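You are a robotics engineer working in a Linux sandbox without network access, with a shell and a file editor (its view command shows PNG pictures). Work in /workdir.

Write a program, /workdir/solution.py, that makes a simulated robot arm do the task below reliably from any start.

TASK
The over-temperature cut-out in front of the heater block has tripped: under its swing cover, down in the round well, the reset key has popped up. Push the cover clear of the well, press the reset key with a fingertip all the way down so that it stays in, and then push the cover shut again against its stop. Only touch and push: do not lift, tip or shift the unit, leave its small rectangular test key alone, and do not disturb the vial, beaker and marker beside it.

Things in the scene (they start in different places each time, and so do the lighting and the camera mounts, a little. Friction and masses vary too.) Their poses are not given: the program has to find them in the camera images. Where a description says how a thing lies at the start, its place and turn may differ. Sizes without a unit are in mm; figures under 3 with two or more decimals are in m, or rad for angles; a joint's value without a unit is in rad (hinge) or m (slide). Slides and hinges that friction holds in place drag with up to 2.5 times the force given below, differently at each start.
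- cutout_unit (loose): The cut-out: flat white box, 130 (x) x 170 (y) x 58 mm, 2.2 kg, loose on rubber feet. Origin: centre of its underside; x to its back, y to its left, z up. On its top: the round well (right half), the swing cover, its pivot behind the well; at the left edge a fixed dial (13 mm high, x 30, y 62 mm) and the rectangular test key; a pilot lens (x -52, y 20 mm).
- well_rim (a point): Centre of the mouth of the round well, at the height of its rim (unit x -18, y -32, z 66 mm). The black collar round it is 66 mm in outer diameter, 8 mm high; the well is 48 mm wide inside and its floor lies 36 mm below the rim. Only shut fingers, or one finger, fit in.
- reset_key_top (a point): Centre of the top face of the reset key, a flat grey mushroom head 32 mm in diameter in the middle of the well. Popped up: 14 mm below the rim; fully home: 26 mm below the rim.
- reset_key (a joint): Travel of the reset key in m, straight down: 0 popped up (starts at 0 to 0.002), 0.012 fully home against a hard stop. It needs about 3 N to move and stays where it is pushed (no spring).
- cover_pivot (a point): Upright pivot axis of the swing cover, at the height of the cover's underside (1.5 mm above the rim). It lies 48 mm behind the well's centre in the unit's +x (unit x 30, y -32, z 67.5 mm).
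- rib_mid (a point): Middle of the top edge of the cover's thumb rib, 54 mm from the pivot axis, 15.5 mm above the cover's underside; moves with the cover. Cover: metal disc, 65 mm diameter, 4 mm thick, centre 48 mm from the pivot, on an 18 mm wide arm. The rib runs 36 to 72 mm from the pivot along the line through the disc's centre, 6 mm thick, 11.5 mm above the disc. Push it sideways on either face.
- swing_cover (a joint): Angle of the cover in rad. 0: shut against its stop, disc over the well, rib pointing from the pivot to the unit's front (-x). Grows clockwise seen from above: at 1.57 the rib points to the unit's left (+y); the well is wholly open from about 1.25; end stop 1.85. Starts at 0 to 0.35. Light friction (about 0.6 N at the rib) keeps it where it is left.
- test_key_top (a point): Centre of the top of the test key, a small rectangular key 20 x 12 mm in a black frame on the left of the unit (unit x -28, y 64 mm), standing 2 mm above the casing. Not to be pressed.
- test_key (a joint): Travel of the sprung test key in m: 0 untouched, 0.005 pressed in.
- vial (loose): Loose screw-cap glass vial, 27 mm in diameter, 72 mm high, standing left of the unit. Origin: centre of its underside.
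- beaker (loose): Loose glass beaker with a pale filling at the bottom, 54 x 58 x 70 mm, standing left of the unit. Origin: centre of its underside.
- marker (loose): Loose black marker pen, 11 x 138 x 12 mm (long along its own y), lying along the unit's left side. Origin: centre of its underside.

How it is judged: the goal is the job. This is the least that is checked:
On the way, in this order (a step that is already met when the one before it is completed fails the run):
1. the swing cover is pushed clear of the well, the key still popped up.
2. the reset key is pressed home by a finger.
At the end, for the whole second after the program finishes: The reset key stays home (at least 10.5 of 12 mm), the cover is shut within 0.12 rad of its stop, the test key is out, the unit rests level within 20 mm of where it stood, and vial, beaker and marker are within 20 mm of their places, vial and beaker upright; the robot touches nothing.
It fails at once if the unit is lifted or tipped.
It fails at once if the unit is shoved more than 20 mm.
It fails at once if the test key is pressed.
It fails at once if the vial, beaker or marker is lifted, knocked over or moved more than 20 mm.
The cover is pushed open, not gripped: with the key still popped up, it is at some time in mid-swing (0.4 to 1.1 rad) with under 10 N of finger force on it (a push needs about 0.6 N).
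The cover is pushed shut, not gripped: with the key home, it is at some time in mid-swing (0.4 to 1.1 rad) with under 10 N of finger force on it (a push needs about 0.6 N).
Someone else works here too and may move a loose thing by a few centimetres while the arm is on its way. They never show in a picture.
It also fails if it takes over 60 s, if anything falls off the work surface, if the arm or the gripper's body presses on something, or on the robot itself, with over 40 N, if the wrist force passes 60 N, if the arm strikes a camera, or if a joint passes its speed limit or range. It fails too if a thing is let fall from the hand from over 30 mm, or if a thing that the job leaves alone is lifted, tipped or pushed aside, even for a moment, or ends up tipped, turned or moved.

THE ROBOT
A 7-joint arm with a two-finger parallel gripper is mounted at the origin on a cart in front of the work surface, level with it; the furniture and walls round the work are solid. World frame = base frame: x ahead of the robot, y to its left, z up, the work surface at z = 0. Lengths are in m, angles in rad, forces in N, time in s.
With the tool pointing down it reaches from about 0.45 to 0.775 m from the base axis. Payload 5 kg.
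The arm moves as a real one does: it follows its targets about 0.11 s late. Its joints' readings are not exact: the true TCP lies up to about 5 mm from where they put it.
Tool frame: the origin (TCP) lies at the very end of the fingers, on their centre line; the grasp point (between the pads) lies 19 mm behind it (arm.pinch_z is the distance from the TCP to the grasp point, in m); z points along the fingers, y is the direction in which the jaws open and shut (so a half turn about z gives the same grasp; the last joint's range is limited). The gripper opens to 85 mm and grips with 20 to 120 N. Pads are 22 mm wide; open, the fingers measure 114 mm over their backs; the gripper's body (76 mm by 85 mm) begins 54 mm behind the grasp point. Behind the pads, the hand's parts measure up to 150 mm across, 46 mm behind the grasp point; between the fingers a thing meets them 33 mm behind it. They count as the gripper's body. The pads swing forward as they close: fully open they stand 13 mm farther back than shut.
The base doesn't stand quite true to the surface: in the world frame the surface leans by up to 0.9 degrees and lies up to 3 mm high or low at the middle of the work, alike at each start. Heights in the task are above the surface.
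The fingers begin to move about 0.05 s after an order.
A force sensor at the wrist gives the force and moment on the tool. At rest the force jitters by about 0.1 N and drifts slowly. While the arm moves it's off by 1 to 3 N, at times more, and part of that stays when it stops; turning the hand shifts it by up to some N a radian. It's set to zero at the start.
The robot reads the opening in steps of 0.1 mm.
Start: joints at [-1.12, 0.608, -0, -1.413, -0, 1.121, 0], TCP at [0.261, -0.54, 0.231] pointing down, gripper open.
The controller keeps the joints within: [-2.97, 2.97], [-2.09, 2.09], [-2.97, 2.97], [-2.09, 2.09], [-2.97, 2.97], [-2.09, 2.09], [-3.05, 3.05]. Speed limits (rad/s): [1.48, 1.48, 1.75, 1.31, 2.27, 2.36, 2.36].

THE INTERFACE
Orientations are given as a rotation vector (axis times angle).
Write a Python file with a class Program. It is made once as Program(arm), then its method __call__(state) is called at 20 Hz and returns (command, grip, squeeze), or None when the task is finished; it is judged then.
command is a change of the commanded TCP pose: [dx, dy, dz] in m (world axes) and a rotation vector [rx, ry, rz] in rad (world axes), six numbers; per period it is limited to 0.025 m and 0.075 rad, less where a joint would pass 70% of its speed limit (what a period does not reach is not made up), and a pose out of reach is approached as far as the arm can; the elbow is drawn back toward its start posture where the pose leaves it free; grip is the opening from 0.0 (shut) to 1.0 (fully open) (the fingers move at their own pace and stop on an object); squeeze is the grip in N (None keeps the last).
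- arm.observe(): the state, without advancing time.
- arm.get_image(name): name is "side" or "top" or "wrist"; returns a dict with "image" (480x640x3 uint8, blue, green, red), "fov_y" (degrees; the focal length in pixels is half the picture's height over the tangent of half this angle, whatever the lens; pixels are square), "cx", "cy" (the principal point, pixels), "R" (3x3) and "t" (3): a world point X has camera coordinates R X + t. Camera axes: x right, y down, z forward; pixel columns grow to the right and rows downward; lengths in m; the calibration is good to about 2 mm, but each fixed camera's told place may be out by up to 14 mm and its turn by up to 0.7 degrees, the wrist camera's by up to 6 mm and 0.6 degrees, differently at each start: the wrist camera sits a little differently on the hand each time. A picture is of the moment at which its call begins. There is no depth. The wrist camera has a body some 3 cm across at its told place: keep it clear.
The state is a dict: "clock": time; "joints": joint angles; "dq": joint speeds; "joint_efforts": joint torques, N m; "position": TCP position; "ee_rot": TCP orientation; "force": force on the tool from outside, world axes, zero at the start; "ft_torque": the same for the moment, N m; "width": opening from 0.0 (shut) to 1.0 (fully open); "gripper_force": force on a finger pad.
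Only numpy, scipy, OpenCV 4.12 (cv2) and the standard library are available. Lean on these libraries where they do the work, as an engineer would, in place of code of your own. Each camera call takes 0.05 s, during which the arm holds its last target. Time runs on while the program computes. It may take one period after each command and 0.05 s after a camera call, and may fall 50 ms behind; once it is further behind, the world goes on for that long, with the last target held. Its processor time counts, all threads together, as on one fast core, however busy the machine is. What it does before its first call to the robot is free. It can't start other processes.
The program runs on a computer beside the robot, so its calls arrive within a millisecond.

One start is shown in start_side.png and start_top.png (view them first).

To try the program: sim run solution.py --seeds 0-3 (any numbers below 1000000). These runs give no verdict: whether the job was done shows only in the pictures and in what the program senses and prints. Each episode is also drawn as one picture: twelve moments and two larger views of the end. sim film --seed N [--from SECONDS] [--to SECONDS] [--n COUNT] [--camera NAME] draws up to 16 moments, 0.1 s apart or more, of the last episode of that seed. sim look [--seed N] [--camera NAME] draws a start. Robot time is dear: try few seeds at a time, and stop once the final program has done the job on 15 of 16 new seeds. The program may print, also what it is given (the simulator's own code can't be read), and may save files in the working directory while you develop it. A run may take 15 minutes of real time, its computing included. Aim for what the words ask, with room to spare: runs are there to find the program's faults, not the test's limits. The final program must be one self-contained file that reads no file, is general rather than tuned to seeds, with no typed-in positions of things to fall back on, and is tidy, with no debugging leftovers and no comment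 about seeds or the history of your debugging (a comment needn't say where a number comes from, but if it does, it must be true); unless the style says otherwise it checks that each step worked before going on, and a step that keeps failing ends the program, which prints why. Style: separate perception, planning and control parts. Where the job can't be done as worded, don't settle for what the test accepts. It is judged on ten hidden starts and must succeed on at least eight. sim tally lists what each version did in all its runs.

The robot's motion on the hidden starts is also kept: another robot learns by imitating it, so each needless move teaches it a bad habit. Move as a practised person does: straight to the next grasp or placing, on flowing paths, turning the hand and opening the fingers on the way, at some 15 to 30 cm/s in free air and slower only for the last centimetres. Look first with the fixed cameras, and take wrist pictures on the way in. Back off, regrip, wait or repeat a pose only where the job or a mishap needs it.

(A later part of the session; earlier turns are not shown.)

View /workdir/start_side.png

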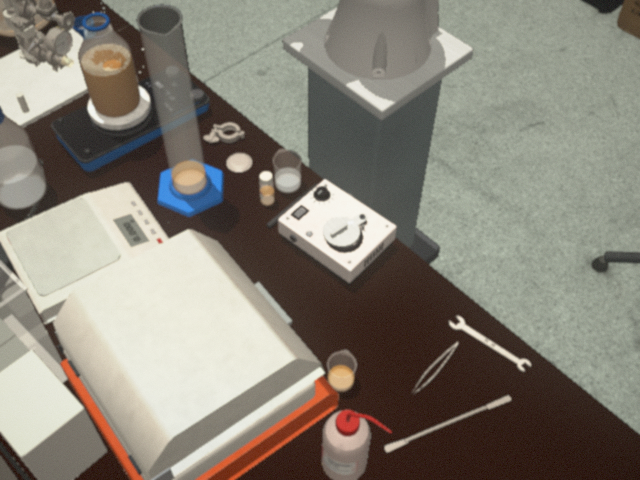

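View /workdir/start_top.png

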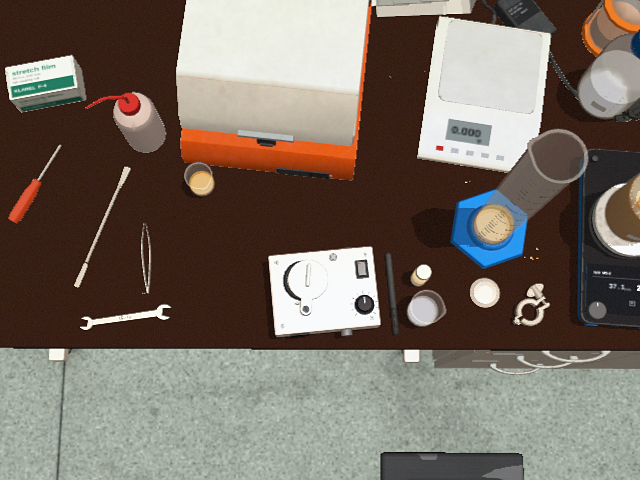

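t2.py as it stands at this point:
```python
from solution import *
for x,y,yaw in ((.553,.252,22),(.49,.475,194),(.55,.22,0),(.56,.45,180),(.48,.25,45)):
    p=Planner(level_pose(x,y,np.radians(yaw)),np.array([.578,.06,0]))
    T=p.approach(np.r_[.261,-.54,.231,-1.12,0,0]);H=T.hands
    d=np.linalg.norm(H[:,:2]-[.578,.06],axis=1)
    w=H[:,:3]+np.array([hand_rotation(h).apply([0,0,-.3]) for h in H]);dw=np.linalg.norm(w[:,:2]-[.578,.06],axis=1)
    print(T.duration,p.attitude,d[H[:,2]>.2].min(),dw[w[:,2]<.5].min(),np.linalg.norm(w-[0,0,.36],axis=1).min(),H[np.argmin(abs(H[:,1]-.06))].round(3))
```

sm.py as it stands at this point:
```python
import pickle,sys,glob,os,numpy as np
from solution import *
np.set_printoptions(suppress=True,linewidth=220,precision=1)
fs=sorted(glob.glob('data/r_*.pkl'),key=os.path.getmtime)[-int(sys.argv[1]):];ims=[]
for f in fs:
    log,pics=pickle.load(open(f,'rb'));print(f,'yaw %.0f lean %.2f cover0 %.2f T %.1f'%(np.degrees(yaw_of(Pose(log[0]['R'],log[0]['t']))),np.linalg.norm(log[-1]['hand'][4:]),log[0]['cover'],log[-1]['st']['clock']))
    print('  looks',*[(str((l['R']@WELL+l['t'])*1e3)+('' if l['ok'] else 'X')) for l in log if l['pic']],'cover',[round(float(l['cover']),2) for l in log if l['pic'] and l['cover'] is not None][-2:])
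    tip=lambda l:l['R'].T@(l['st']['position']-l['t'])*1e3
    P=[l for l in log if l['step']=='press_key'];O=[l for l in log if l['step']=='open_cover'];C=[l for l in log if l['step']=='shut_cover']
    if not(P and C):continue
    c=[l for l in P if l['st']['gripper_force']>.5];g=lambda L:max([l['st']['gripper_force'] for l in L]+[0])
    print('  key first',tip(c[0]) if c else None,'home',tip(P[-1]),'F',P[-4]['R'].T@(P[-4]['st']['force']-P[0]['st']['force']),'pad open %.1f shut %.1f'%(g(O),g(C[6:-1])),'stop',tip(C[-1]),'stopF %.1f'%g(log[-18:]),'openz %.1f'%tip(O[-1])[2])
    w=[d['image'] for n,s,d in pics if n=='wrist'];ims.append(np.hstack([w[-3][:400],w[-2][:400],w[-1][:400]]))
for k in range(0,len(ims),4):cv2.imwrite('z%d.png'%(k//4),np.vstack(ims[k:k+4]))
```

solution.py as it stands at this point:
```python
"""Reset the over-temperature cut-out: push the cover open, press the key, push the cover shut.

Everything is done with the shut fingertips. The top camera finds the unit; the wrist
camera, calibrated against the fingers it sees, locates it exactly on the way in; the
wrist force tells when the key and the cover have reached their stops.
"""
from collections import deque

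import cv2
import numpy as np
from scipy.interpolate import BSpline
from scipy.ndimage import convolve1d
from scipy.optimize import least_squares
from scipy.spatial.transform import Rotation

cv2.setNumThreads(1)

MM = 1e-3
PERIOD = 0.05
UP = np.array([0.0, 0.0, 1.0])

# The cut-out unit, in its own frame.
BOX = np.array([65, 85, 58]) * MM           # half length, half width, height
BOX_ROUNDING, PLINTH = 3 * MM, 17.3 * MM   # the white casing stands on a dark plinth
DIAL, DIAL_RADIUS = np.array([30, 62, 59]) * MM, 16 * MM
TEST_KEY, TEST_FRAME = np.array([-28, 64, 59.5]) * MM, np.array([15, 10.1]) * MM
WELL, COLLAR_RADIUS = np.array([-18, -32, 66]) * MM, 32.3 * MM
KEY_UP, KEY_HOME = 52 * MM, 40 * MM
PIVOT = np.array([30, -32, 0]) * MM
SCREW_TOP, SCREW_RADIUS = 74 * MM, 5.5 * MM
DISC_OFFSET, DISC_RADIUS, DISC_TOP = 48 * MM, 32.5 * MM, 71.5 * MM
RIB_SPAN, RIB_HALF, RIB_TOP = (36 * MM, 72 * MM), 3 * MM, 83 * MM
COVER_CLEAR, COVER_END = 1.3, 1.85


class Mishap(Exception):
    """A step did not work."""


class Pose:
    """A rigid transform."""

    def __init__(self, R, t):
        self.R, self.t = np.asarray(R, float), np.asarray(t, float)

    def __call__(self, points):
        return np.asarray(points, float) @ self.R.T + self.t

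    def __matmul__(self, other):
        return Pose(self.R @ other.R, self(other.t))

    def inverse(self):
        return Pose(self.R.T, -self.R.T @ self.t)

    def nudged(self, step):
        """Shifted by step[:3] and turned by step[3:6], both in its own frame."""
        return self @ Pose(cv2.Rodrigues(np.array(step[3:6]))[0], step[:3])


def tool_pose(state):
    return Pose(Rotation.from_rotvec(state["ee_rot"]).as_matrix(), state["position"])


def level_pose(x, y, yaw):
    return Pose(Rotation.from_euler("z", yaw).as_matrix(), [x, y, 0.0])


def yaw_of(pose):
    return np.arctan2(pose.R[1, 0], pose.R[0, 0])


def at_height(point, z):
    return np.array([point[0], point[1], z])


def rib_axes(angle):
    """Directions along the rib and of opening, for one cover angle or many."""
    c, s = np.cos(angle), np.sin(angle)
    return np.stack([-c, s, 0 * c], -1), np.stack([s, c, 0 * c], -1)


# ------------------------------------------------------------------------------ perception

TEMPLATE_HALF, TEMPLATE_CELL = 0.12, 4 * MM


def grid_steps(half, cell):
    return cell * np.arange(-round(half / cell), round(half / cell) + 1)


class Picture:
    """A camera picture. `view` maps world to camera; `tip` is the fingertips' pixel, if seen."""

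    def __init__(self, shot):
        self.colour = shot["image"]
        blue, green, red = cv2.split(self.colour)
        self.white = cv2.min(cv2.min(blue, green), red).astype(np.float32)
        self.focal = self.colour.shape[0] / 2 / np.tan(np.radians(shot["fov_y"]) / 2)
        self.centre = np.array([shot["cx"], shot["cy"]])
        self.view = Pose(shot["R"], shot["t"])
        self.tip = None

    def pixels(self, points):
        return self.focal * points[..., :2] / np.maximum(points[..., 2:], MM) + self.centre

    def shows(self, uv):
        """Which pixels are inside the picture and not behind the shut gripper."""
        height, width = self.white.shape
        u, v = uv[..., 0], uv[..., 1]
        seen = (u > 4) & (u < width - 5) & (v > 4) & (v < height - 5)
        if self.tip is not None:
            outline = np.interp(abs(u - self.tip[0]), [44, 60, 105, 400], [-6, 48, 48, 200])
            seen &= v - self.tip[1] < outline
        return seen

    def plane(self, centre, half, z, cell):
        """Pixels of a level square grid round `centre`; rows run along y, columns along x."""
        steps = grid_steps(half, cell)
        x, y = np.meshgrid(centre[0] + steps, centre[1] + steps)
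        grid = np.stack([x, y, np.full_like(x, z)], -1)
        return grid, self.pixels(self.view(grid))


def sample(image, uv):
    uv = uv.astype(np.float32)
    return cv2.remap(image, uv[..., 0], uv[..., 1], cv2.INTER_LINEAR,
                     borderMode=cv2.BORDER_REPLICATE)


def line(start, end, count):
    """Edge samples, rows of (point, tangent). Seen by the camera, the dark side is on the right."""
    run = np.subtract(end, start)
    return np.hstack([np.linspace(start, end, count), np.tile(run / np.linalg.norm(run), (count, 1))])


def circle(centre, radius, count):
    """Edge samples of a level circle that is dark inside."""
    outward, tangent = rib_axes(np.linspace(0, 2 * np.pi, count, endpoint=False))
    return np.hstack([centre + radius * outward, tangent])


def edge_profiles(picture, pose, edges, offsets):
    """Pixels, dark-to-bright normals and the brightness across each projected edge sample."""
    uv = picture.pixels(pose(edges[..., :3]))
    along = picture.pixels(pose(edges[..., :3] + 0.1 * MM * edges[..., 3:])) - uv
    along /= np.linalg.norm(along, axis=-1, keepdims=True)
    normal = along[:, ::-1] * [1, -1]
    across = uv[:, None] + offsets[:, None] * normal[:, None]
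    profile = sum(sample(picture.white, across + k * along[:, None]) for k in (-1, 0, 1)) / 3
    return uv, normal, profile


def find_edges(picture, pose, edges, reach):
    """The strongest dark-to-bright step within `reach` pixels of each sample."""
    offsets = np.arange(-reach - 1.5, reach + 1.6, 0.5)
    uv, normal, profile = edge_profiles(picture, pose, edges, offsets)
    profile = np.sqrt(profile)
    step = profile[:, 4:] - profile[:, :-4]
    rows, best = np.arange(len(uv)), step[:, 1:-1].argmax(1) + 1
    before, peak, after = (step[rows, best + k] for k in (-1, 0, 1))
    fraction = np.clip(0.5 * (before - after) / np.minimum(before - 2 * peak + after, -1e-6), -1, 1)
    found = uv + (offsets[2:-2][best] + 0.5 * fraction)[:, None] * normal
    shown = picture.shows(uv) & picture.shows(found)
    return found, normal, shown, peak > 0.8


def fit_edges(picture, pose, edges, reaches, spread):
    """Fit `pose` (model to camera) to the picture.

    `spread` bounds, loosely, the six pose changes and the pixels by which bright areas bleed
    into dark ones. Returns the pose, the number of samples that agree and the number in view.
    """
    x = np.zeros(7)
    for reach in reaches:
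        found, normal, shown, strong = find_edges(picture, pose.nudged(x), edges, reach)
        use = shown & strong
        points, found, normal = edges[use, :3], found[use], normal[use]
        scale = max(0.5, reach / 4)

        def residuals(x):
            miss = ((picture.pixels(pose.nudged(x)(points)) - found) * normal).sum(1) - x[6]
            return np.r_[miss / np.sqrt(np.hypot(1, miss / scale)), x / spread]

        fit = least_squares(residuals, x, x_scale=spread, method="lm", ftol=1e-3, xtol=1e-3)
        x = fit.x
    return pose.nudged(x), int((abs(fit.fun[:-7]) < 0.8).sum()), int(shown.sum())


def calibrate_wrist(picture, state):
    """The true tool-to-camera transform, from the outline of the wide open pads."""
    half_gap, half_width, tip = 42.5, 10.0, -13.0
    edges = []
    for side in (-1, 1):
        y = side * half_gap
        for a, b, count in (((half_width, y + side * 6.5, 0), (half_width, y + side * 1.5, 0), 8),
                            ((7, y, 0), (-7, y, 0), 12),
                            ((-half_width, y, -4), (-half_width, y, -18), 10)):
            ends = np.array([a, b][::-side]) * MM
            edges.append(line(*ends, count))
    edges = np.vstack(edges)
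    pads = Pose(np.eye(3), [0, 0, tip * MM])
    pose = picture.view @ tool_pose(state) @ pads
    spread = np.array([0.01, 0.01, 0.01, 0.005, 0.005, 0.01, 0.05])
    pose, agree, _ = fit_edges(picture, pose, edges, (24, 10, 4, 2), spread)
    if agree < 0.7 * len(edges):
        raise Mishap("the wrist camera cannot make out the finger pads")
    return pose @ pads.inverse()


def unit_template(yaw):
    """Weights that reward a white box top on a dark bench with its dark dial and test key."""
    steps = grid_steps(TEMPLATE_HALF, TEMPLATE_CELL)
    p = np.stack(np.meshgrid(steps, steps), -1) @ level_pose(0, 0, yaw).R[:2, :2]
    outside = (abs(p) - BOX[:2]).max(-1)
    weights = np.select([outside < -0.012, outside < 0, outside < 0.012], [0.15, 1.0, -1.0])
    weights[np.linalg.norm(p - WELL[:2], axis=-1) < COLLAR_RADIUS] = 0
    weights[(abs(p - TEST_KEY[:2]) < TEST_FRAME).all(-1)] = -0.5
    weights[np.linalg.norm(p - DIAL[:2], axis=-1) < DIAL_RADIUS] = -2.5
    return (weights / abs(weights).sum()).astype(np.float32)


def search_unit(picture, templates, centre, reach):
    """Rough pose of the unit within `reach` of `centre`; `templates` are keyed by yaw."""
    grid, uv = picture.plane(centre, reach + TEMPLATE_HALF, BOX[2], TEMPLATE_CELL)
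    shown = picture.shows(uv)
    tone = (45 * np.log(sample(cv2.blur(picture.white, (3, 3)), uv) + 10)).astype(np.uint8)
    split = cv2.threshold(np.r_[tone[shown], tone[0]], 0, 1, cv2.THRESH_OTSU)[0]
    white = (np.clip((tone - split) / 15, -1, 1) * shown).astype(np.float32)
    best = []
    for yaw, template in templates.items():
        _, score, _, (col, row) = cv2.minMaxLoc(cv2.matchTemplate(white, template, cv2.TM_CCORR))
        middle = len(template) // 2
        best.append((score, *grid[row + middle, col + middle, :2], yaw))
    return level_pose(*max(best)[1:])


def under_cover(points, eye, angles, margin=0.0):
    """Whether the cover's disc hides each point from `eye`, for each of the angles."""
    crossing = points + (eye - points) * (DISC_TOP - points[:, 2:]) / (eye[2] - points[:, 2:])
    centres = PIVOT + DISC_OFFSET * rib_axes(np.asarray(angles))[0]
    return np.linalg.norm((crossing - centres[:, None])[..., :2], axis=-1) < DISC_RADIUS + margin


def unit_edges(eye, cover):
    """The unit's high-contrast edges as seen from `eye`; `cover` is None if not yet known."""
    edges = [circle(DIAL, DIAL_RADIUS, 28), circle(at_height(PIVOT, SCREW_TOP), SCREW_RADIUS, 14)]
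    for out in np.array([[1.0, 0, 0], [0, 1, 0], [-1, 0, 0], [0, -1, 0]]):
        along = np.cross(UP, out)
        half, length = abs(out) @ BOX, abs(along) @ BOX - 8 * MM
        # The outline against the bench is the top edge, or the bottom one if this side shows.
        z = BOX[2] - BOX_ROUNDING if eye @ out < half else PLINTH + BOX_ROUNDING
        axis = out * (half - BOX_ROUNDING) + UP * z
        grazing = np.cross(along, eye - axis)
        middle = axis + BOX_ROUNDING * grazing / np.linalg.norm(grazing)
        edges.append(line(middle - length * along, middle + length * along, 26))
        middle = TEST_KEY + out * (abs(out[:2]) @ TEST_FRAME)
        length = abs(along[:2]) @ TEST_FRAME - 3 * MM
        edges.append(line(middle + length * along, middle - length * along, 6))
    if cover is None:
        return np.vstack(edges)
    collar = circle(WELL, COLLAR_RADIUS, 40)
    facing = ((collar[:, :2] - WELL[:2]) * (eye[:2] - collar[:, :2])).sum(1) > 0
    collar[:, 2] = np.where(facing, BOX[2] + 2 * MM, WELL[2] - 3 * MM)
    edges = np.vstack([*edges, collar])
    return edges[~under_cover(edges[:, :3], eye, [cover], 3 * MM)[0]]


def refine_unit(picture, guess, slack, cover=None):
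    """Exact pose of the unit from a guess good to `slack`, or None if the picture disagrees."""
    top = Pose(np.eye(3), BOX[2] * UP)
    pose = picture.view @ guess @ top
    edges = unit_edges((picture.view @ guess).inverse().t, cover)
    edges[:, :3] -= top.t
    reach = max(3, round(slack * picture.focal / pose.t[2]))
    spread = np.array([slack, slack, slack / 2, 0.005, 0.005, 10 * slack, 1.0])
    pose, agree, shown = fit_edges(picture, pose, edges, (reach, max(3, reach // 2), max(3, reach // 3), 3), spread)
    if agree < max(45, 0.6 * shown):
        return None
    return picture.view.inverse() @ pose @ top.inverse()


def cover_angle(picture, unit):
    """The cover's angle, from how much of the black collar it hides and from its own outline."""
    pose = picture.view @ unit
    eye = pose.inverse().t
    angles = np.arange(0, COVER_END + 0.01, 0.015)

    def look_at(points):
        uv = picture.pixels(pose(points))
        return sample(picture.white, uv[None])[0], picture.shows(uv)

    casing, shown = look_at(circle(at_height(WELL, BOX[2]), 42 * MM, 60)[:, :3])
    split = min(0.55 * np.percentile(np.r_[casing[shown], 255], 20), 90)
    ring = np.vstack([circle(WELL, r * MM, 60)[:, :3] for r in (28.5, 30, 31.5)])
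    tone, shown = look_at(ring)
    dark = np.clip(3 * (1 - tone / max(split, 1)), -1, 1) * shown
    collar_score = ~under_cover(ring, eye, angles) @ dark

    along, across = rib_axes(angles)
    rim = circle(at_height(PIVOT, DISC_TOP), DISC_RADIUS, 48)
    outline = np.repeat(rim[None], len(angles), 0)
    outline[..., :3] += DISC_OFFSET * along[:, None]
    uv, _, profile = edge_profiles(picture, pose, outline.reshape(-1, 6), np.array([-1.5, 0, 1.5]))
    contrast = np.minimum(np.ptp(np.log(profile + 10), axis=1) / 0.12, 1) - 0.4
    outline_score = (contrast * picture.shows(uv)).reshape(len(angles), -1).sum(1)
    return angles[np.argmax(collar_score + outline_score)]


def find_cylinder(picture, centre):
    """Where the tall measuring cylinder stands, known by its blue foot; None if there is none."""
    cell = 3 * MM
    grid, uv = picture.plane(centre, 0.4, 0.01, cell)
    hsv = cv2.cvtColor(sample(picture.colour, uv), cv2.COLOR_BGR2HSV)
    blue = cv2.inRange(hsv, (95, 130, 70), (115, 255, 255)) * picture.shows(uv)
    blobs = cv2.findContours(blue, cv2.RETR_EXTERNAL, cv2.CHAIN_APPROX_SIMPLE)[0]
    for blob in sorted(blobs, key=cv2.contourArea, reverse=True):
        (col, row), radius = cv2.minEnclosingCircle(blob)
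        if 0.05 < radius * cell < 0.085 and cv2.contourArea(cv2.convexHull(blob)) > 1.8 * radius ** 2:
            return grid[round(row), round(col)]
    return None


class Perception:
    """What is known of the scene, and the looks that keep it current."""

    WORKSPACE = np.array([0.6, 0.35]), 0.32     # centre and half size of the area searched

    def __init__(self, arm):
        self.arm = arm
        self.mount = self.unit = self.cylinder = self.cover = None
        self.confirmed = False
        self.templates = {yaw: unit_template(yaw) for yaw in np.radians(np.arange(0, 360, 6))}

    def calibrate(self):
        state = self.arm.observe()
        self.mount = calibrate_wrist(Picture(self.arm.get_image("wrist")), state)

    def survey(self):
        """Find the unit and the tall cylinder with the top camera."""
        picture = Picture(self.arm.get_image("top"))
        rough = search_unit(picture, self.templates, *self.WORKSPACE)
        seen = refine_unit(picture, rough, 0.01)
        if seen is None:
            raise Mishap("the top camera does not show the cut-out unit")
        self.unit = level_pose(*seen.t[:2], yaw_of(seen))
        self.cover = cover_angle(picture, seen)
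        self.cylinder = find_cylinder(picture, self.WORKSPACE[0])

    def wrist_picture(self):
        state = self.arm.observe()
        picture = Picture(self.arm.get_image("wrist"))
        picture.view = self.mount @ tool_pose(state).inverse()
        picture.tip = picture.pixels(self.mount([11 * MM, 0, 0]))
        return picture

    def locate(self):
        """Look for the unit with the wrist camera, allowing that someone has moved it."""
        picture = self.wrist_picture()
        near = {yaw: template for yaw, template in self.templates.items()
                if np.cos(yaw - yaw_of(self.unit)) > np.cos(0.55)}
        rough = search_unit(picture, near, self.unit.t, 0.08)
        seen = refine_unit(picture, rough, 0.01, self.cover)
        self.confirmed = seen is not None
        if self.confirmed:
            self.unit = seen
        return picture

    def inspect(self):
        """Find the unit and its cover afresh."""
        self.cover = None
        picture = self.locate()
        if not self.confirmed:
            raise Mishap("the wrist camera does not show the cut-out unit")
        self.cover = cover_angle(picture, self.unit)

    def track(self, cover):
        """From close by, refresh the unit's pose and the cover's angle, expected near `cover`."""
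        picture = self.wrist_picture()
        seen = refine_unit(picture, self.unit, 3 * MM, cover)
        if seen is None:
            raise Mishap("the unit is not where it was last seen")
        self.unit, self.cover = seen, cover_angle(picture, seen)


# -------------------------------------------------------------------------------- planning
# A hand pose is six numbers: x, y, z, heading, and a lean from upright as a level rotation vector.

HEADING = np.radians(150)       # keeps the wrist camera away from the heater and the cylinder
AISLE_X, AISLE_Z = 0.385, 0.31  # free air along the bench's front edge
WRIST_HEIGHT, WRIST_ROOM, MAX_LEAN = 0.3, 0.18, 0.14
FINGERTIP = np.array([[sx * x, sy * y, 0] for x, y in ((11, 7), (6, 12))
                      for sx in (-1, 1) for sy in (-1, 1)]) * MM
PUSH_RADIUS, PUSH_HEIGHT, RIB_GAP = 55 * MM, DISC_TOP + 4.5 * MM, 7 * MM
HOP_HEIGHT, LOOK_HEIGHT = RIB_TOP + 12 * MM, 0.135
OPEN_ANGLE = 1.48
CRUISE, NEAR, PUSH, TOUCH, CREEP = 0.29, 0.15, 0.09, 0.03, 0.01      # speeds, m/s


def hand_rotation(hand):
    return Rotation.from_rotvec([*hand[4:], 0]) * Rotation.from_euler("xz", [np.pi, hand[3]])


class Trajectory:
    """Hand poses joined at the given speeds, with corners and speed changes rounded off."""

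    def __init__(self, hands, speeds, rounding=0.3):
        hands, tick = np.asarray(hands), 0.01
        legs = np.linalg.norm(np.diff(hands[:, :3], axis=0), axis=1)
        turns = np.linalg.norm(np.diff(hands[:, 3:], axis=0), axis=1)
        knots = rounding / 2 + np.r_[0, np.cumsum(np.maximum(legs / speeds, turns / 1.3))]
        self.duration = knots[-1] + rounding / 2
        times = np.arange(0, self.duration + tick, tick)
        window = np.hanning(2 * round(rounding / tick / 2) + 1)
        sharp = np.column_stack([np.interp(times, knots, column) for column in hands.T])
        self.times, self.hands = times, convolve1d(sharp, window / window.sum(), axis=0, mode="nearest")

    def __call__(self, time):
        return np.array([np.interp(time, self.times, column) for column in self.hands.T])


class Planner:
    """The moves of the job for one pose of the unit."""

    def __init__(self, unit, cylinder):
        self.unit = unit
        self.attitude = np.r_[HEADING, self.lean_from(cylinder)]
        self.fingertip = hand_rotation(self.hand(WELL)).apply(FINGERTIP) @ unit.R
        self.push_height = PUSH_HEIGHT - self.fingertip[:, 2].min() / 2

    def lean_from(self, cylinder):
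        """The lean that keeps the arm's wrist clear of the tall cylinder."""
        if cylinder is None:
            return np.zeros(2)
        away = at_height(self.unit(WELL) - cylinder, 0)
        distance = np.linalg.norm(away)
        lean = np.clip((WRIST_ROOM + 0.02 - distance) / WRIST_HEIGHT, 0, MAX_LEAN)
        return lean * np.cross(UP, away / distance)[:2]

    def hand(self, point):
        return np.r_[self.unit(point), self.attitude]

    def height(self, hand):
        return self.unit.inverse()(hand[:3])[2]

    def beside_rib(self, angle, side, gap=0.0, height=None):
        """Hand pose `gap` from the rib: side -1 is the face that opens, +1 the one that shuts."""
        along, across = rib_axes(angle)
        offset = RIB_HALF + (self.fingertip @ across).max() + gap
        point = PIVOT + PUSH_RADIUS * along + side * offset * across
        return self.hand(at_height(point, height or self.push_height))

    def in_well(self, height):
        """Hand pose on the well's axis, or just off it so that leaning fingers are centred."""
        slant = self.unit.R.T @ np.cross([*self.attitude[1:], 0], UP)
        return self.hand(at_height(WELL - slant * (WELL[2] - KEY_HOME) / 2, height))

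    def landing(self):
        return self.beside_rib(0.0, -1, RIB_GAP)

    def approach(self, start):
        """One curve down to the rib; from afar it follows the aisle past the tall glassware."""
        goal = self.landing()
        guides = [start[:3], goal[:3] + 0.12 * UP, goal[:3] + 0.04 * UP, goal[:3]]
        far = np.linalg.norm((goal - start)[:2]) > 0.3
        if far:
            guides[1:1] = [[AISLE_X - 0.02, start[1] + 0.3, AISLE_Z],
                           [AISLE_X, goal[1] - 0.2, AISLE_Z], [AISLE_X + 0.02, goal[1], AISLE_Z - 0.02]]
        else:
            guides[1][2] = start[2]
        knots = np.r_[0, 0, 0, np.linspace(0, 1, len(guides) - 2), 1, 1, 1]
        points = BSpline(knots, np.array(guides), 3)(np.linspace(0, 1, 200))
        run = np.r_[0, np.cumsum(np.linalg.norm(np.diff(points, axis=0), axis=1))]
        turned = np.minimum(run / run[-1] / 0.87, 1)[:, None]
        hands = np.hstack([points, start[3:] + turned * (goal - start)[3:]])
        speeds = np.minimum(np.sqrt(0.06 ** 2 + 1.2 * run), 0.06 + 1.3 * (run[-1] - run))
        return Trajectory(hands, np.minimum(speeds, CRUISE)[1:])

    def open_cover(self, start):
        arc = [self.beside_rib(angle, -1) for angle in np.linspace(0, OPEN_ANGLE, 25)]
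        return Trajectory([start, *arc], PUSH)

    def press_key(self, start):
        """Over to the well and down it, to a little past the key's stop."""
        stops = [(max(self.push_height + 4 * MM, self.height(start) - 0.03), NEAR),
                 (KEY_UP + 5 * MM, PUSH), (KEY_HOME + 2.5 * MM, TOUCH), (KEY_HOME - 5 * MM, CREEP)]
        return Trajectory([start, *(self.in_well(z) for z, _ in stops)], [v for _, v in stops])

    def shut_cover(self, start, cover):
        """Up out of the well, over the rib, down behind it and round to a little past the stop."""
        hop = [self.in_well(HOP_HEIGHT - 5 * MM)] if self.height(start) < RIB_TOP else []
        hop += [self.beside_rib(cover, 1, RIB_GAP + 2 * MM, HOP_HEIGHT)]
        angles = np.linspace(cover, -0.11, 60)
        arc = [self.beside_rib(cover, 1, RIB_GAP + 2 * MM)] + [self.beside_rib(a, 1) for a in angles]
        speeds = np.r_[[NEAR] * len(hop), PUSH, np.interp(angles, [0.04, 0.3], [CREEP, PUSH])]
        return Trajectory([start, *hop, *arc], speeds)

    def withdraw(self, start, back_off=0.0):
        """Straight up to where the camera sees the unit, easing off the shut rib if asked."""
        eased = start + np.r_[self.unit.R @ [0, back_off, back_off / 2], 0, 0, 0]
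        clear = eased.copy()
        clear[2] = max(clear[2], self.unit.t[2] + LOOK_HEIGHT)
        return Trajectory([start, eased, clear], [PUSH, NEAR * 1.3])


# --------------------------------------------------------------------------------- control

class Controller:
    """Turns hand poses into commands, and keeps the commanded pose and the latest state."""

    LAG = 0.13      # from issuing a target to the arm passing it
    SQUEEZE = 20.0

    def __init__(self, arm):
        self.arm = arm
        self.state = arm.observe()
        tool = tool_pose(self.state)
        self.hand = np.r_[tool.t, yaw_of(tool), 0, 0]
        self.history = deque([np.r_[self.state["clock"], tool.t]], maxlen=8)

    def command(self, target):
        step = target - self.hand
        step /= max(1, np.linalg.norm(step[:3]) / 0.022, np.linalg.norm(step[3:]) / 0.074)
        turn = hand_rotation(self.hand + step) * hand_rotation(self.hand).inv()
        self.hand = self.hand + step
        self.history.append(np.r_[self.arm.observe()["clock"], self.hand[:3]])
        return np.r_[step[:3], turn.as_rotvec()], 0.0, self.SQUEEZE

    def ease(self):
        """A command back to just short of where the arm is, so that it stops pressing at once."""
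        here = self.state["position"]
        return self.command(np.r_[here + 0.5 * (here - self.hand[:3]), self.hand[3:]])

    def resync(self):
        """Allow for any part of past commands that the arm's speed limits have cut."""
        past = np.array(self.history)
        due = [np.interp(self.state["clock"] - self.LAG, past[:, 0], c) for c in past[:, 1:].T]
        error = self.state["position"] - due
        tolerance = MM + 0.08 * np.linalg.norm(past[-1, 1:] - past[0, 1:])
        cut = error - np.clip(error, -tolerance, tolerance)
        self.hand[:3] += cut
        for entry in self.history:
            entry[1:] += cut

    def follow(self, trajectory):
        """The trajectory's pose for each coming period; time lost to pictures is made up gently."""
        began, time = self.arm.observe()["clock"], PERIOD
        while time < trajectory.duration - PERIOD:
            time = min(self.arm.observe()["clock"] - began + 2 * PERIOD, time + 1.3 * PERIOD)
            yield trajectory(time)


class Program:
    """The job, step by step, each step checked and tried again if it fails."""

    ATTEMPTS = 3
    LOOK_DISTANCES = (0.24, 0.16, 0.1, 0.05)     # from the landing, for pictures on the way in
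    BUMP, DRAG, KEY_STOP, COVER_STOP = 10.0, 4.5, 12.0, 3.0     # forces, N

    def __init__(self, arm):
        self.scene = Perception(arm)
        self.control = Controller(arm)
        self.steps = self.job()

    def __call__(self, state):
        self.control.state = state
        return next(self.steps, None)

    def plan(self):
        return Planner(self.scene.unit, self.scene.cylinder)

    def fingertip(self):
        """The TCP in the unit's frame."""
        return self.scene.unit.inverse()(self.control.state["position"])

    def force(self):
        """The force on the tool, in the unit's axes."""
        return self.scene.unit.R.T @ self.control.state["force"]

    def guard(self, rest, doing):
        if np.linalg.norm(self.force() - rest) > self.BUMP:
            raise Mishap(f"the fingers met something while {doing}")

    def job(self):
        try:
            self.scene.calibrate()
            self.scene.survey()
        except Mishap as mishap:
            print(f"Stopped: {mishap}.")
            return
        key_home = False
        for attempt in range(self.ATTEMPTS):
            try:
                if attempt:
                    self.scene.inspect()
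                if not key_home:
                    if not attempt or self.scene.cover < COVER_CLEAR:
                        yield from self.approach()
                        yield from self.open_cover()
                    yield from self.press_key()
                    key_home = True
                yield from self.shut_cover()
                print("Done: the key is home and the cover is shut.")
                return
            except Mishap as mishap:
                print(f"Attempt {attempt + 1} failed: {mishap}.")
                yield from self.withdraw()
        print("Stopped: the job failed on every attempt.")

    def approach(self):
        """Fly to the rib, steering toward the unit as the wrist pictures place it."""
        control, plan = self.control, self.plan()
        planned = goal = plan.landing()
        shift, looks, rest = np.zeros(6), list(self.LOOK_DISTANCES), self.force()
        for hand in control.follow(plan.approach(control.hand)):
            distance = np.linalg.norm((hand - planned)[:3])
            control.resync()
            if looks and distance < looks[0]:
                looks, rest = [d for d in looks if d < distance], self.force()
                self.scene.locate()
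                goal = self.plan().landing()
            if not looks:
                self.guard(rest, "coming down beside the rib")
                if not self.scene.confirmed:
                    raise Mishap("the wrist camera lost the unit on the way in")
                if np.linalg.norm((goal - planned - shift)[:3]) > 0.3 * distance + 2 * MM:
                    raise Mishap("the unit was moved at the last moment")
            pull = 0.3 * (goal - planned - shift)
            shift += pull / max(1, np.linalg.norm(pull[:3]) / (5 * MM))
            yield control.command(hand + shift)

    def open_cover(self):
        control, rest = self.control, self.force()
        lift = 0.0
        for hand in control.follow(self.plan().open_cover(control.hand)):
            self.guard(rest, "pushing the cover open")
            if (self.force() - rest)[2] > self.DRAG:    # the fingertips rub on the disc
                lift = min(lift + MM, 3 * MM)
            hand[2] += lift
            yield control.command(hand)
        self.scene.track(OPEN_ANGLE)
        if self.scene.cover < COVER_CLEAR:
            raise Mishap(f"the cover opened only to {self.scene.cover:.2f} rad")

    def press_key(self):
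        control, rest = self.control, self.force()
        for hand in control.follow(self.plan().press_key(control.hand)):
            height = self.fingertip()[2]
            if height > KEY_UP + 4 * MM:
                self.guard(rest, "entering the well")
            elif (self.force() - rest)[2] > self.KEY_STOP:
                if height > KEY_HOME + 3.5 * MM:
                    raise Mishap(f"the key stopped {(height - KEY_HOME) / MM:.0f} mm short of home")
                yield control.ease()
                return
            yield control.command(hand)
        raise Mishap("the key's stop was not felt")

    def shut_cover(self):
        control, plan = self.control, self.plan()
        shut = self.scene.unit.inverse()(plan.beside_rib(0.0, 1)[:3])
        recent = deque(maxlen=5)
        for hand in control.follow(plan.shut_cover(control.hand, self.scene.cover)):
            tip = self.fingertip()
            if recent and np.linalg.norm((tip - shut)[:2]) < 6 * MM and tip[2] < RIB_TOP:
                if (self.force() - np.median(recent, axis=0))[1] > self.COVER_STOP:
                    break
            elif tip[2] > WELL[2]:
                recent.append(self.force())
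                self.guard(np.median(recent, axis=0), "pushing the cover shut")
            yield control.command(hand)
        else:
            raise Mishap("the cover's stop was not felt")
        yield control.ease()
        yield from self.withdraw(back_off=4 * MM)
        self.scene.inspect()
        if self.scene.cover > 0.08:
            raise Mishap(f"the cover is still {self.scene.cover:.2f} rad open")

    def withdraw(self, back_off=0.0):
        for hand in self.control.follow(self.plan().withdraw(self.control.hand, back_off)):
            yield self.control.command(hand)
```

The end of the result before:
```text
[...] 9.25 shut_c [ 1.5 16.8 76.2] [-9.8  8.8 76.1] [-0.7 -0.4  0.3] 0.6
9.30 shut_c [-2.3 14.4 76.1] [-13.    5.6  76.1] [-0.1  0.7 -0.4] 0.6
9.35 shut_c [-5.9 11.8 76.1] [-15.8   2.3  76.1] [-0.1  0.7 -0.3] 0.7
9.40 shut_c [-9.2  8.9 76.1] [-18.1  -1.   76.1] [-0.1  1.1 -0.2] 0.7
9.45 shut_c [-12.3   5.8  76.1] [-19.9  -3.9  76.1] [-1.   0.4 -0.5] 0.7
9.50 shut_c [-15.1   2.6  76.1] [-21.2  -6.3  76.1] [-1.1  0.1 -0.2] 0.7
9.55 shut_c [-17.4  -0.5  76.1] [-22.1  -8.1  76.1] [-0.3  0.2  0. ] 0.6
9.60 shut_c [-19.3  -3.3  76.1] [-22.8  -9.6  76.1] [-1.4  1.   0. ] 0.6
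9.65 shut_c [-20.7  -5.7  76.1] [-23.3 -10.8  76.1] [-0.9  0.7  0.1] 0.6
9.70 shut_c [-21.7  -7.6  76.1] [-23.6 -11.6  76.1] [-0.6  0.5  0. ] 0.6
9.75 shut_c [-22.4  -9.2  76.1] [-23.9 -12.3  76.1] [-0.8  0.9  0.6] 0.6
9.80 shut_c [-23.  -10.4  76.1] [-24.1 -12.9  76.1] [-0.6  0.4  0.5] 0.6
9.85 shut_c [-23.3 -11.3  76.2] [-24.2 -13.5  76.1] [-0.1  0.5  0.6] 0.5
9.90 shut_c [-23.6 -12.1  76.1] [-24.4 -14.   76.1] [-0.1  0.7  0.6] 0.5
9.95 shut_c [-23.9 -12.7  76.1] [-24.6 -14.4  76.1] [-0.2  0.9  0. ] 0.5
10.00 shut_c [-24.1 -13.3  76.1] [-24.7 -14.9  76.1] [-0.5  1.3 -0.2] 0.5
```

```bash
cd /workdir; python3 - <<'E'
import pickle,numpy as np,glob,os
import solution as S
np.set_printoptions(suppress=True,linewidth=200,precision=1)
for f in ('r_4884_4748','r_4986_4293','r_5242_3429','r_5144_3189'):
    log,pics=pickle.load(open('data/%s.pkl'%f,'rb'));print(f, (log[-30]['R'].T@S.tool_pose(log[-30]['st']).R).round(3).tolist())
    for step in ('open_cover','shut_cover'):
      L=[l for l in log if l['step']==step];rest=L[0]['st']['force'] if step[0]=='o' else L[15]['st']['force']
      if step[0]=='o' and f!='r_5144_3189':continue
      for l in (L if step[0]=='o' else L[23:44]):
        p=l['R'].T@(l['st']['position']-l['t'])*1e3;d=p[:2]-[30,-32];r=np.hypot(*d);th=np.arctan2(d[1],-d[0])+(1 if step[0]=='o' else -1)*np.arcsin(15.5/r)
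        a,n=S.rib_axes(th);F=l['R'].T@(l['st']['force']-rest)
        print(step[:4],p,'%.2f'%th,np.array([F@n,F@a,F[2]]),round(l['st']['gripper_force'],1),round(l['st']['width']*85,1))
E
```

```text
r_4884_4748 [[0.696, -0.717, 0.01], [-0.718, -0.697, 0.003], [0.005, -0.009, -1.0]]
shut [50.8 24.9 91.4] 1.66 [ 2.1 -0.6  2.7] 0.0 0.0
shut [52.  25.9 88.1] 1.68 [1.9 0.2 1.7] 0.0 0.0
shut [52.1 26.3 84.5] 1.68 [2.  0.1 0.7] 0.0 0.0
shut [51.1 26.5 81.4] 1.67 [ 1.8  0.2 -0.1] 0.0 0.0
shut [49.  26.5 79.3] 1.63 [ 2.2 -0.4  0. ] 0.0 0.0
shut [45.6 26.5 78.2] 1.57 [ 0.8 -0.6  0.6] 0.0 0.0
shut [41.7 26.6 77.7] 1.50 [2.5 0.2 0.9] 0.7 -0.0
shut [37.4 26.7 77.5] 1.43 [ 2.  -0.8  1.9] 0.6 -0.0
shut [33.  26.7 77.4] 1.35 [ 1.4 -2.   1.6] 0.6 -0.0
shut [28.6 26.5 77.4] 1.28 [ 2.  -1.7  1. ] 0.6 -0.0
shut [24.1 25.9 77.4] 1.20 [ 2.2 -1.9  1.2] 0.6 -0.0
shut [19.8 25.  77.4] 1.12 [ 2.4 -1.4  1. ] 0.6 -0.0
shut [15.5 23.8 77.4] 1.04 [ 2.3 -1.8  0.7] 0.6 -0.0
shut [11.3 22.2 77.4] 0.96 [ 1.4 -2.   1.2] 0.6 -0.0
shut [ 7.3 20.2 77.4] 0.89 [ 1.2 -2.3  1.6] 0.6 -0.0
shut [ 3.4 18.1 77.3] 0.81 [ 1.9 -2.4  0.3] 0.6 -0.0
shut [-0.3 15.7 77.3] 0.73 [ 3.4 -2.2  2.4] 0.7 -0.0
shut [-3.9 13.  77.3] 0.65 [ 1.6 -1.5  1.7] 0.7 -0.0
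shut [-7.2 10.  77.3] 0.57 [ 2.2 -1.6  2. ] 0.7 -0.0
shut [-10.2   6.8  77.3] 0.49 [ 2.1 -2.1  2.9] 0.7 -0.0
shut [-12.8   3.6  77.3] 0.41 [ 1.6 -2.1  4.4] 1.3 -0.0
r_4986_4293 [[0.914, -0.405, 0.001], [-0.405, -0.914, 0.008], [-0.003, -0.008, -1.0]]
shut [50.  25.5 91.5] 1.65 [ 0.9  1.  -0.8] 0.0 0.0
shut [51.2 26.6 88.2] 1.67 [ 0.8  1.3 -0.2] 0.0 0.0
shut [51.3 27.  84.6] 1.67 [ 0.4  0.5 -1.2] 0.0 0.0
shut [50.3 27.3 81.4] 1.65 [ 0.8 -0.1 -1.6] 0.0 0.0
shut [48.2 27.2 79.3] 1.62 [ 0.6  0.4 -2.1] 0.0 0.0
shut [44.9 27.2 78.2] 1.56 [ 0.5  0.7 -2. ] 0.0 0.0
shut [40.9 27.3 77.7] 1.49 [ 1.3  0.3 -0.9] 0.3 0.0
shut [36.7 27.4 77.5] 1.42 [ 1.1 -1.3 -1. ] 0.3 0.0
shut [32.2 27.4 77.4] 1.34 [ 1.7 -0.7 -1.7] 0.3 0.0
shut [27.8 27.2 77.4] 1.27 [ 1.5 -0.5 -0.8] 0.4 0.0
shut [23.4 26.7 77.4] 1.19 [ 1.4 -0.6 -0.3] 0.4 0.0
shut [19.  25.8 77.4] 1.12 [ 1.1 -0.9 -0.5] 0.4 0.0
shut [14.7 24.7 77.4] 1.04 [ 0.9 -0.3 -0.8] 0.4 -0.0
shut [10.5 23.1 77.4] 0.96 [ 0.7 -0.8 -1.1] 0.4 -0.0
shut [ 6.4 21.3 77.4] 0.88 [ 1.7  0.3 -1.8] 0.4 -0.0
shut [ 2.5 19.1 77.4] 0.81 [ 1.1 -0.6 -1.9] 0.4 -0.0
shut [-1.2 16.6 77.3] 0.73 [ 1.1 -1.2 -0.9] 0.3 -0.0
shut [-4.7 13.8 77.3] 0.65 [ 1.4 -1.  -1. ] 0.3 -0.0
shut [-7.9 10.7 77.3] 0.57 [ 0.7 -1.6 -1.1] 0.3 -0.0
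shut [-10.9   7.5  77.3] 0.49 [ 0.2 -1.  -1. ] 0.3 -0.0
shut [-13.6   4.3  77.3] 0.42 [ 0.6 -0.7 -1.2] 0.3 -0.0
r_5242_3429 [[-0.72, 0.693, -0.005], [0.693, 0.72, -0.001], [0.003, -0.004, -1.0]]
shut [46.  24.3 89.8] 1.58 [1.8 1.3 3. ] 0.0 0.0
shut [46.9 25.2 86.3] 1.60 [1.3 1.2 1.9] 0.0 0.0
shut [46.8 25.5 82.6] 1.59 [1.8 0.7 0.2] 0.0 0.0
shut [45.5 25.4 79.6] 1.57 [1.4 0.5 0.8] 0.0 0.0
shut [43.1 25.3 77.6] 1.53 [1.3 0.3 0.4] 0.0 0.0
shut [39.7 25.2 76.6] 1.47 [2.  1.1 3.5] 1.4 -0.0
shut [35.9 25.1 76.3] 1.40 [ 2.9 -0.4  5.1] 1.6 -0.0
shut [31.6 25.1 76.2] 1.32 [ 2.  -1.1  2.1] 0.6 -0.0
shut [27.2 24.9 76.1] 1.25 [ 2.1 -0.4  1.3] 0.6 -0.0
shut [22.8 24.5 76.1] 1.17 [1.8 0.  2.1] 0.6 -0.0
shut [18.4 23.7 76.1] 1.09 [ 1.7 -1.3  2.5] 0.5 -0.0
shut [14.1 22.5 76.1] 1.01 [ 1.1 -1.   1.4] 0.5 -0.0
shut [ 9.9 21.1 76.1] 0.93 [ 2.7 -1.7  1.9] 0.5 -0.0
shut [ 5.9 19.2 76.1] 0.85 [ 2.7 -1.4  0.8] 0.5 -0.0
shut [ 1.9 17.1 76.1] 0.77 [ 2.5 -1.8  1. ] 0.5 -0.0
shut [-1.9 14.8 76.1] 0.70 [ 2.4 -0.9  1.3] 0.6 -0.0
shut [-5.5 12.2 76.1] 0.62 [ 2.  -1.   0.9] 0.6 -0.0
shut [-8.9  9.3 76.1] 0.54 [ 2.6 -1.2  1.6] 0.6 -0.0
shut [-12.    6.2  76.1] 0.46 [ 2.  -1.1  1.8] 0.6 -0.0
shut [-14.8   3.   76.1] 0.39 [ 2.2 -1.8  1.1] 0.6 -0.0
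shut [-17.2  -0.1  76.1] 0.32 [ 1.6 -1.3  1.1] 0.5 -0.0
r_5144_3189 [[-0.77, 0.638, -0.003], [0.638, 0.77, -0.007], [-0.002, -0.008, -1.0]]
open [-25.1 -55.1  77. ] -0.13 [0. 0. 0.] 0.0 0.0
open [-25.1 -55.1  76.4] -0.13 [-0.4 -0.   0.2] 0.0 0.0
open [-25.1 -54.9  76.2] -0.13 [-1.1  0.1  0.3] 0.0 0.0
open [-25.  -54.1  76.1] -0.12 [-1.5 -0.   0.3] 0.0 0.0
open [-25.1 -52.5  76.1] -0.09 [-1.4 -0.   0.2] 0.0 0.0
open [-25.4 -49.7  76. ] -0.04 [-0.9 -0.2 -0. ] 0.0 0.0
open [-25.8 -46.   76. ] 0.03 [ 0.  -0.8  0.7] 0.0 0.0
open [-26.3 -41.9  76. ] 0.10 [-1.6 -0.8  0.3] 0.6 -0.0
open [-26.7 -37.6  76.1] 0.18 [-1.8 -1.1  0.4] 0.6 -0.0
open [-26.8 -33.2  76.1] 0.26 [-1.9 -1.2 -0.2] 0.6 -0.0
open [-26.7 -28.8  76.1] 0.33 [-1.4 -1.4  1.1] 0.6 -0.0
open [-26.2 -24.3  76.1] 0.41 [-1.8 -0.8  1. ] 0.6 -0.0
open [-25.4 -20.   76.1] 0.49 [-1.5 -0.7  1.2] 0.6 -0.0
open [-24.2 -15.7  76.1] 0.57 [-1.9 -1.5  0.7] 0.6 -0.0
open [-22.7 -11.5  76.1] 0.65 [-1.2 -2.  -0.4] 0.6 -0.0
open [-20.9  -7.4  76.1] 0.73 [-0.9 -1.4  0.2] 0.7 -0.0
open [-18.9  -3.4  76. ] 0.81 [-1.3 -2.2  0.8] 0.7 -0.0
open [-16.5   0.4  76. ] 0.88 [-0.7 -1.4  0.3] 0.7 -0.0
open [-13.9   3.9  76. ] 0.96 [-2.2  0.2  0.8] 0.7 -0.0
open [-11.    7.3  76. ] 1.04 [-0.9 -1.3  1.3] 0.6 -0.0
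open [-7.8 10.4 76. ] 1.12 [-1.5 -1.4  1. ] 0.6 -0.0
open [-4.3 13.2 76. ] 1.20 [-1.9 -1.1  0.5] 0.6 -0.0
open [-0.7 15.8 76. ] 1.28 [-1.8 -2.3  0.1] 0.6 -0.0
open [ 2.7 17.8 76. ] 1.35 [-0.6 -1.6  0.7] 0.6 -0.0
open [ 5.5 19.4 76. ] 1.40 [-0.4 -1.2  0.2] 0.5 -0.0
shut [45.9 24.4 89.5] 1.58 [0.1 0.1 1.5] 0.0 0.0
shut [46.7 25.2 86. ] 1.59 [-0.2  0.8  0.6] 0.0 0.0
shut [46.5 25.5 82.4] 1.59 [ 0.3  0.6 -0.9] 0.0 0.0
shut [45.1 25.4 79.4] 1.56 [ 0.4  0.6 -0.6] 0.0 0.0
shut [42.6 25.2 77.6] 1.52 [-0.  -0.1 -0.3] 0.0 0.0
shut [39.2 25.1 76.6] 1.46 [1.1 0.2 2.5] 1.2 -0.0
shut [35.3 25.1 76.3] 1.39 [ 1.3 -1.9  3. ] 1.5 -0.0
shut [31.1 25.  76.2] 1.31 [ 2.5 -2.8  3.5] 1.8 0.0
shut [26.8 24.7 76.2] 1.24 [ 0.5 -3.8  3.3] 2.0 0.0
shut [22.4 24.2 76.2] 1.16 [ 0.8 -4.6  4.9] 2.5 0.0
shut [18.1 23.3 76.3] 1.08 [ 0.2 -5.7  4.9] 2.8 0.0
shut [13.9 22.1 76.3] 1.00 [-0.3 -6.   6.2] 3.2 0.0
shut [ 9.8 20.6 76.4] 0.93 [ 0.7 -6.   7.8] 3.6 0.0
shut [ 5.7 18.8 76.4] 0.85 [0.6 0.7 1.2] 0.7 -0.0
shut [ 1.5 16.8 76.2] 0.76 [-0.1 -0.7  0.9] 0.6 -0.0
shut [-2.3 14.4 76.1] 0.69 [ 1.1 -0.6  0.1] 0.6 -0.0
shut [-5.9 11.8 76.1] 0.61 [ 1.  -0.6  0.2] 0.7 -0.0
shut [-9.2  8.9 76.1] 0.53 [ 1.4 -0.4  0.3] 0.7 -0.0
shut [-12.3   5.8  76.1] 0.45 [ 0.3 -0.1  0. ] 0.7 -0.0
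shut [-15.1   2.6  76.1] 0.38 [-0.1 -0.1  0.3] 0.7 -0.0
shut [-17.4  -0.5  76.1] 0.31 [ 0.3 -0.9  0.6] 0.6 -0.0
```

```bash
cd /workdir; python3 - <<'E'
s=open('solution.py').read()
def R(a,b):
    global s
    assert s.count(a)==1,a
    s=s.replace(a,b)
R("DISC_TOP + 4.5 * MM","DISC_TOP + 6.5 * MM")
R("        self.push_height = PUSH_HEIGHT - self.fingertip[:, 2].min() / 2\n","")
s=s.replace("self.push_height + 4 * MM","PUSH_HEIGHT + 3 * MM").replace("gap=0.0, height=None","gap=0.0, height=PUSH_HEIGHT").replace("height or self.push_height","height")
R('''            guides[1:1] = [[AISLE_X - 0.02, start[1] + 0.3, AISLE_Z],
                           [AISLE_X, goal[1] - 0.2, AISLE_Z], [AISLE_X + 0.02, goal[1], AISLE_Z - 0.02]]
''','''            turn_in = min(goal[1], AISLE_END)
            guides[1:1] = [[AISLE_X - 0.02, start[1] + 0.3, AISLE_Z],
                           [AISLE_X, turn_in - 0.2, AISLE_Z],
                           [AISLE_X + 0.02, turn_in, AISLE_Z - 0.02]]
''')
R("AISLE_X, AISLE_Z = 0.385, 0.31  # free air along the bench's front edge","AISLE_X, AISLE_Z, AISLE_END = 0.385, 0.31, 0.28     # free air along the bench's front edge")
R("WRIST_HEIGHT, WRIST_ROOM, MAX_LEAN = 0.3, 0.18, 0.14","SHOULDER, UPPER_ARM, FOREARM, WRIST_HEIGHT = 0.36 * UP, 0.42, 0.4, 0.3\nELBOW_SPEED = 0.62\nWRIST_ROOM, MAX_LEAN = 0.2, 0.14    # from the cylinder's axis to the wrist above the well")
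R("WRIST_ROOM + 0.02","WRIST_ROOM")
R('''        return Trajectory(hands, np.minimum(speeds, CRUISE)[1:])
''','''        elbow_limit = ELBOW_SPEED * np.diff(run) / (abs(np.diff(elbow_angle(points))) + 1e-9)
        return Trajectory(hands, np.minimum(speeds[1:], np.minimum(elbow_limit, CRUISE)))
''')
R('''class Trajectory:''','''def elbow_angle(tcp):
    """The elbow's bend with the tool pointing down."""
    span = np.linalg.norm(tcp + WRIST_HEIGHT * UP - SHOULDER, axis=-1)
    return np.arccos(np.clip((span ** 2 - UPPER_ARM ** 2 - FOREARM ** 2) / (2 * UPPER_ARM * FOREARM), -1, 1))


class Trajectory:''')
R("    LAG = 0.13      # from issuing a target to the arm passing it\n","    DELAY, SETTLING = 0.049, 0.055      # the arm's response to its target: dead time, time constant\n")
R('tool.t]], maxlen=8)','tool.t]], maxlen=20)')
R('''        self.hand = self.hand + step
        self.history.append(np.r_[self.arm.observe()["clock"], self.hand[:3]])
''','''        now = self.arm.observe()["clock"]
        self.history.append(np.r_[now, self.hand[:3]])
        self.hand = self.hand + step
        self.history.append(np.r_[now + 0.999 * PERIOD, self.hand[:3]])
''')
a=s.index("        due = [np.interp");b=s.index("        self.hand[:3] += cut")
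s=s[:a]+'''        ages = np.arange(0.005, 0.35, 0.01)
        targets = [np.interp(self.state["clock"] - self.DELAY - ages, past[:, 0], c) for c in past[:, 1:].T]
        due = np.average(targets, axis=1, weights=np.exp(-ages / self.SETTLING))
        error = self.state["position"] - due
        cut = 0.5 * (error - np.clip(error, -0.3 * MM, 0.3 * MM))
'''+s[b:]
R("lift = min(lift + MM, 3 * MM)","lift = min(lift + 0.5 * MM, 2 * MM)")
open('solution.py','w').write(s)
E
python3 t2.py; cat solution.py dbg_tail.py > dbg.py; sim run dbg.py --seeds 7,9,0,10,11 | grep -v drawn; python3 sm.py 5
```

```text
4.413397922677587 [ 2.61799388 -0.13621708 -0.02600411] 0.14401403277863484 0.17609945426819806 0.45102794898920906 [ 0.394  0.06   0.301  1.587 -0.099 -0.019]
5.317992167948926 [ 2.61799388 -0.         -0.        ] 0.19205528878371117 0.4337411220935269 0.45313995272322233 [0.385 0.06  0.306 1.076 0.    0.   ]
4.294370719202358 [ 2.61799388 -0.13175046 -0.04734782] 0.13073541453640947 0.15899690645753248 0.4486606837806826 [ 0.397  0.06   0.298  1.706 -0.1   -0.036]
5.586642421747026 [ 2.61799388 -0.          0.        ] 0.19200700815796518 0.40171976282721833 0.4531399527232223 [0.385 0.06  0.306 1.062 0.    0.   ]
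4.3273008254563 [ 2.61799388 -0.06377829 -0.03633426] 0.16555509051388742 0.17652556704455735 0.45025674677380423 [ 0.393  0.061  0.301  1.656 -0.047 -0.027]
seed 7: ran (13.25 s)
  peaks (forces smoothed over 0.04 s; joint_speed as a share of its limit): {'wrist_N': 22.29, 'joint_speed': 0.61}
  printed:
    Done: the key is home and the cover is shut.
    file r_4884_4748
seed 9: ran (12.65 s)
  peaks (forces smoothed over 0.04 s; joint_speed as a share of its limit): {'wrist_N': 36.62, 'joint_speed': 0.61}
  printed:
    Done: the key is home and the cover is shut.
    file r_5144_3189
seed 0: ran (12.5 s)
  peaks (forces smoothed over 0.04 s; joint_speed as a share of its limit): {'wrist_N': 26.63, 'joint_speed': 0.58}
  printed:
    Done: the key is home and the cover is shut.
    file r_5513_2522
seed 10: ran (12.45 s)
  peaks (forces smoothed over 0.04 s; joint_speed as a share of its limit): {'wrist_N': 21.42, 'joint_speed': 0.59}
  printed:
    Done: the key is home and the cover is shut.
    file r_5400_2537
seed 11: ran (12.4 s)
  peaks (forces smoothed over 0.04 s; joint_speed as a share of its limit): {'wrist_N': 37.37, 'joint_speed': 0.6}
  printed:
    Done: the key is home and the cover is shut.
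    file r_4902_2639
5 run
data/r_5513_2522.pkl yaw 22 lean 0.11 cover0 0.30 T 11.1
  looks [546.5 215.8  66. ]X [543.2 219.5  65. ] [542.3 220.2  65.5] [542.2 220.8  65.2] [542.  221.1  65.1] [540.9 221.5  65.7] [541.9 220.4  66.1] cover [1.45, 0.04]
  key first [ 7.8 19.7 77.4] home [-18.2 -33.3  41.4] F [-0.7  2.   3.7] pad open 0.7 shut 0.6 stop [-25.7 -18.9  77.9] stopF 2.5 openz 77.9
data/r_5400_2537.pkl yaw 12 lean 0.14 cover0 0.01 T 11.0
  looks [528.8 218.7  66. ]X [532.4 217.7  66.3] [531.6 218.5  66. ] [531.4 218.7  65.5] [531.  218.7  65.4] [530.5 218.9  65.6] [531.4 218.1  66. ] cover [1.43, 0.04]
  key first [ 8.  19.9 77.8] home [-18.  -33.7  41.9] F [-1.   4.3  0.2] pad open 1.8 shut 1.3 stop [-25.7 -19.3  78. ] stopF 3.2 openz 78.0
data/r_4884_4748.pkl yaw -166 lean 0.00 cover0 0.27 T 11.8
  looks [498.2 510.2  66. ]X [497.1 514.   67.5] [496.2 514.9  67. ] [495.6 515.2  66.4] [494.8 515.3  66.4] [494.5 514.2  67.1] [495.3 514.6  66.8] cover [1.41, 0.0]
  key first [ 6.9 19.4 78.1] home [-17.9 -32.   41.3] F [2.6 1.4 3.8] pad open 1.8 shut 3.2 stop [-25.1 -17.5  77.9] stopF 3.2 openz 78.5
data/r_5144_3189.pkl yaw 9 lean 0.00 cover0 0.10 T 11.2
  looks [501.8 284.4  66. ]X [503.5 287.   47.3] [489.  286.6  66.1] [488.2 285.3  65.9] [487.7 284.6  65.9] [487.8 284.2  65.8] [488.2 283.8  66.9] cover [1.43, 0.01]
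  key first [ 7.5 20.9 77.9] home [-18.1 -31.8  41.4] F [-0.9  0.2  3.7] pad open 2.7 shut 2.0 stop [-25.6 -19.1  78.1] stopF 3.4 openz 77.8
data/r_4902_2639.pkl yaw 12 lean 0.06 cover0 0.24 T 10.9
  looks [479.  228.9  66. ]X [500.4 235.3  63.9] [500.4 235.3  63.9]X [498.  235.6  64.1] [496.4 234.7  64.6] [496.2 234.2  65. ] [496.8 233.9  67. ] cover [1.44, 0.01]
  key first [ 7.7 21.  77.4] home [-18.  -32.5  42. ] F [-1.   0.7  2.9] pad open 0.8 shut 3.3 stop [-25.6 -19.   78.1] stopF 3.7 openz 77.9
```

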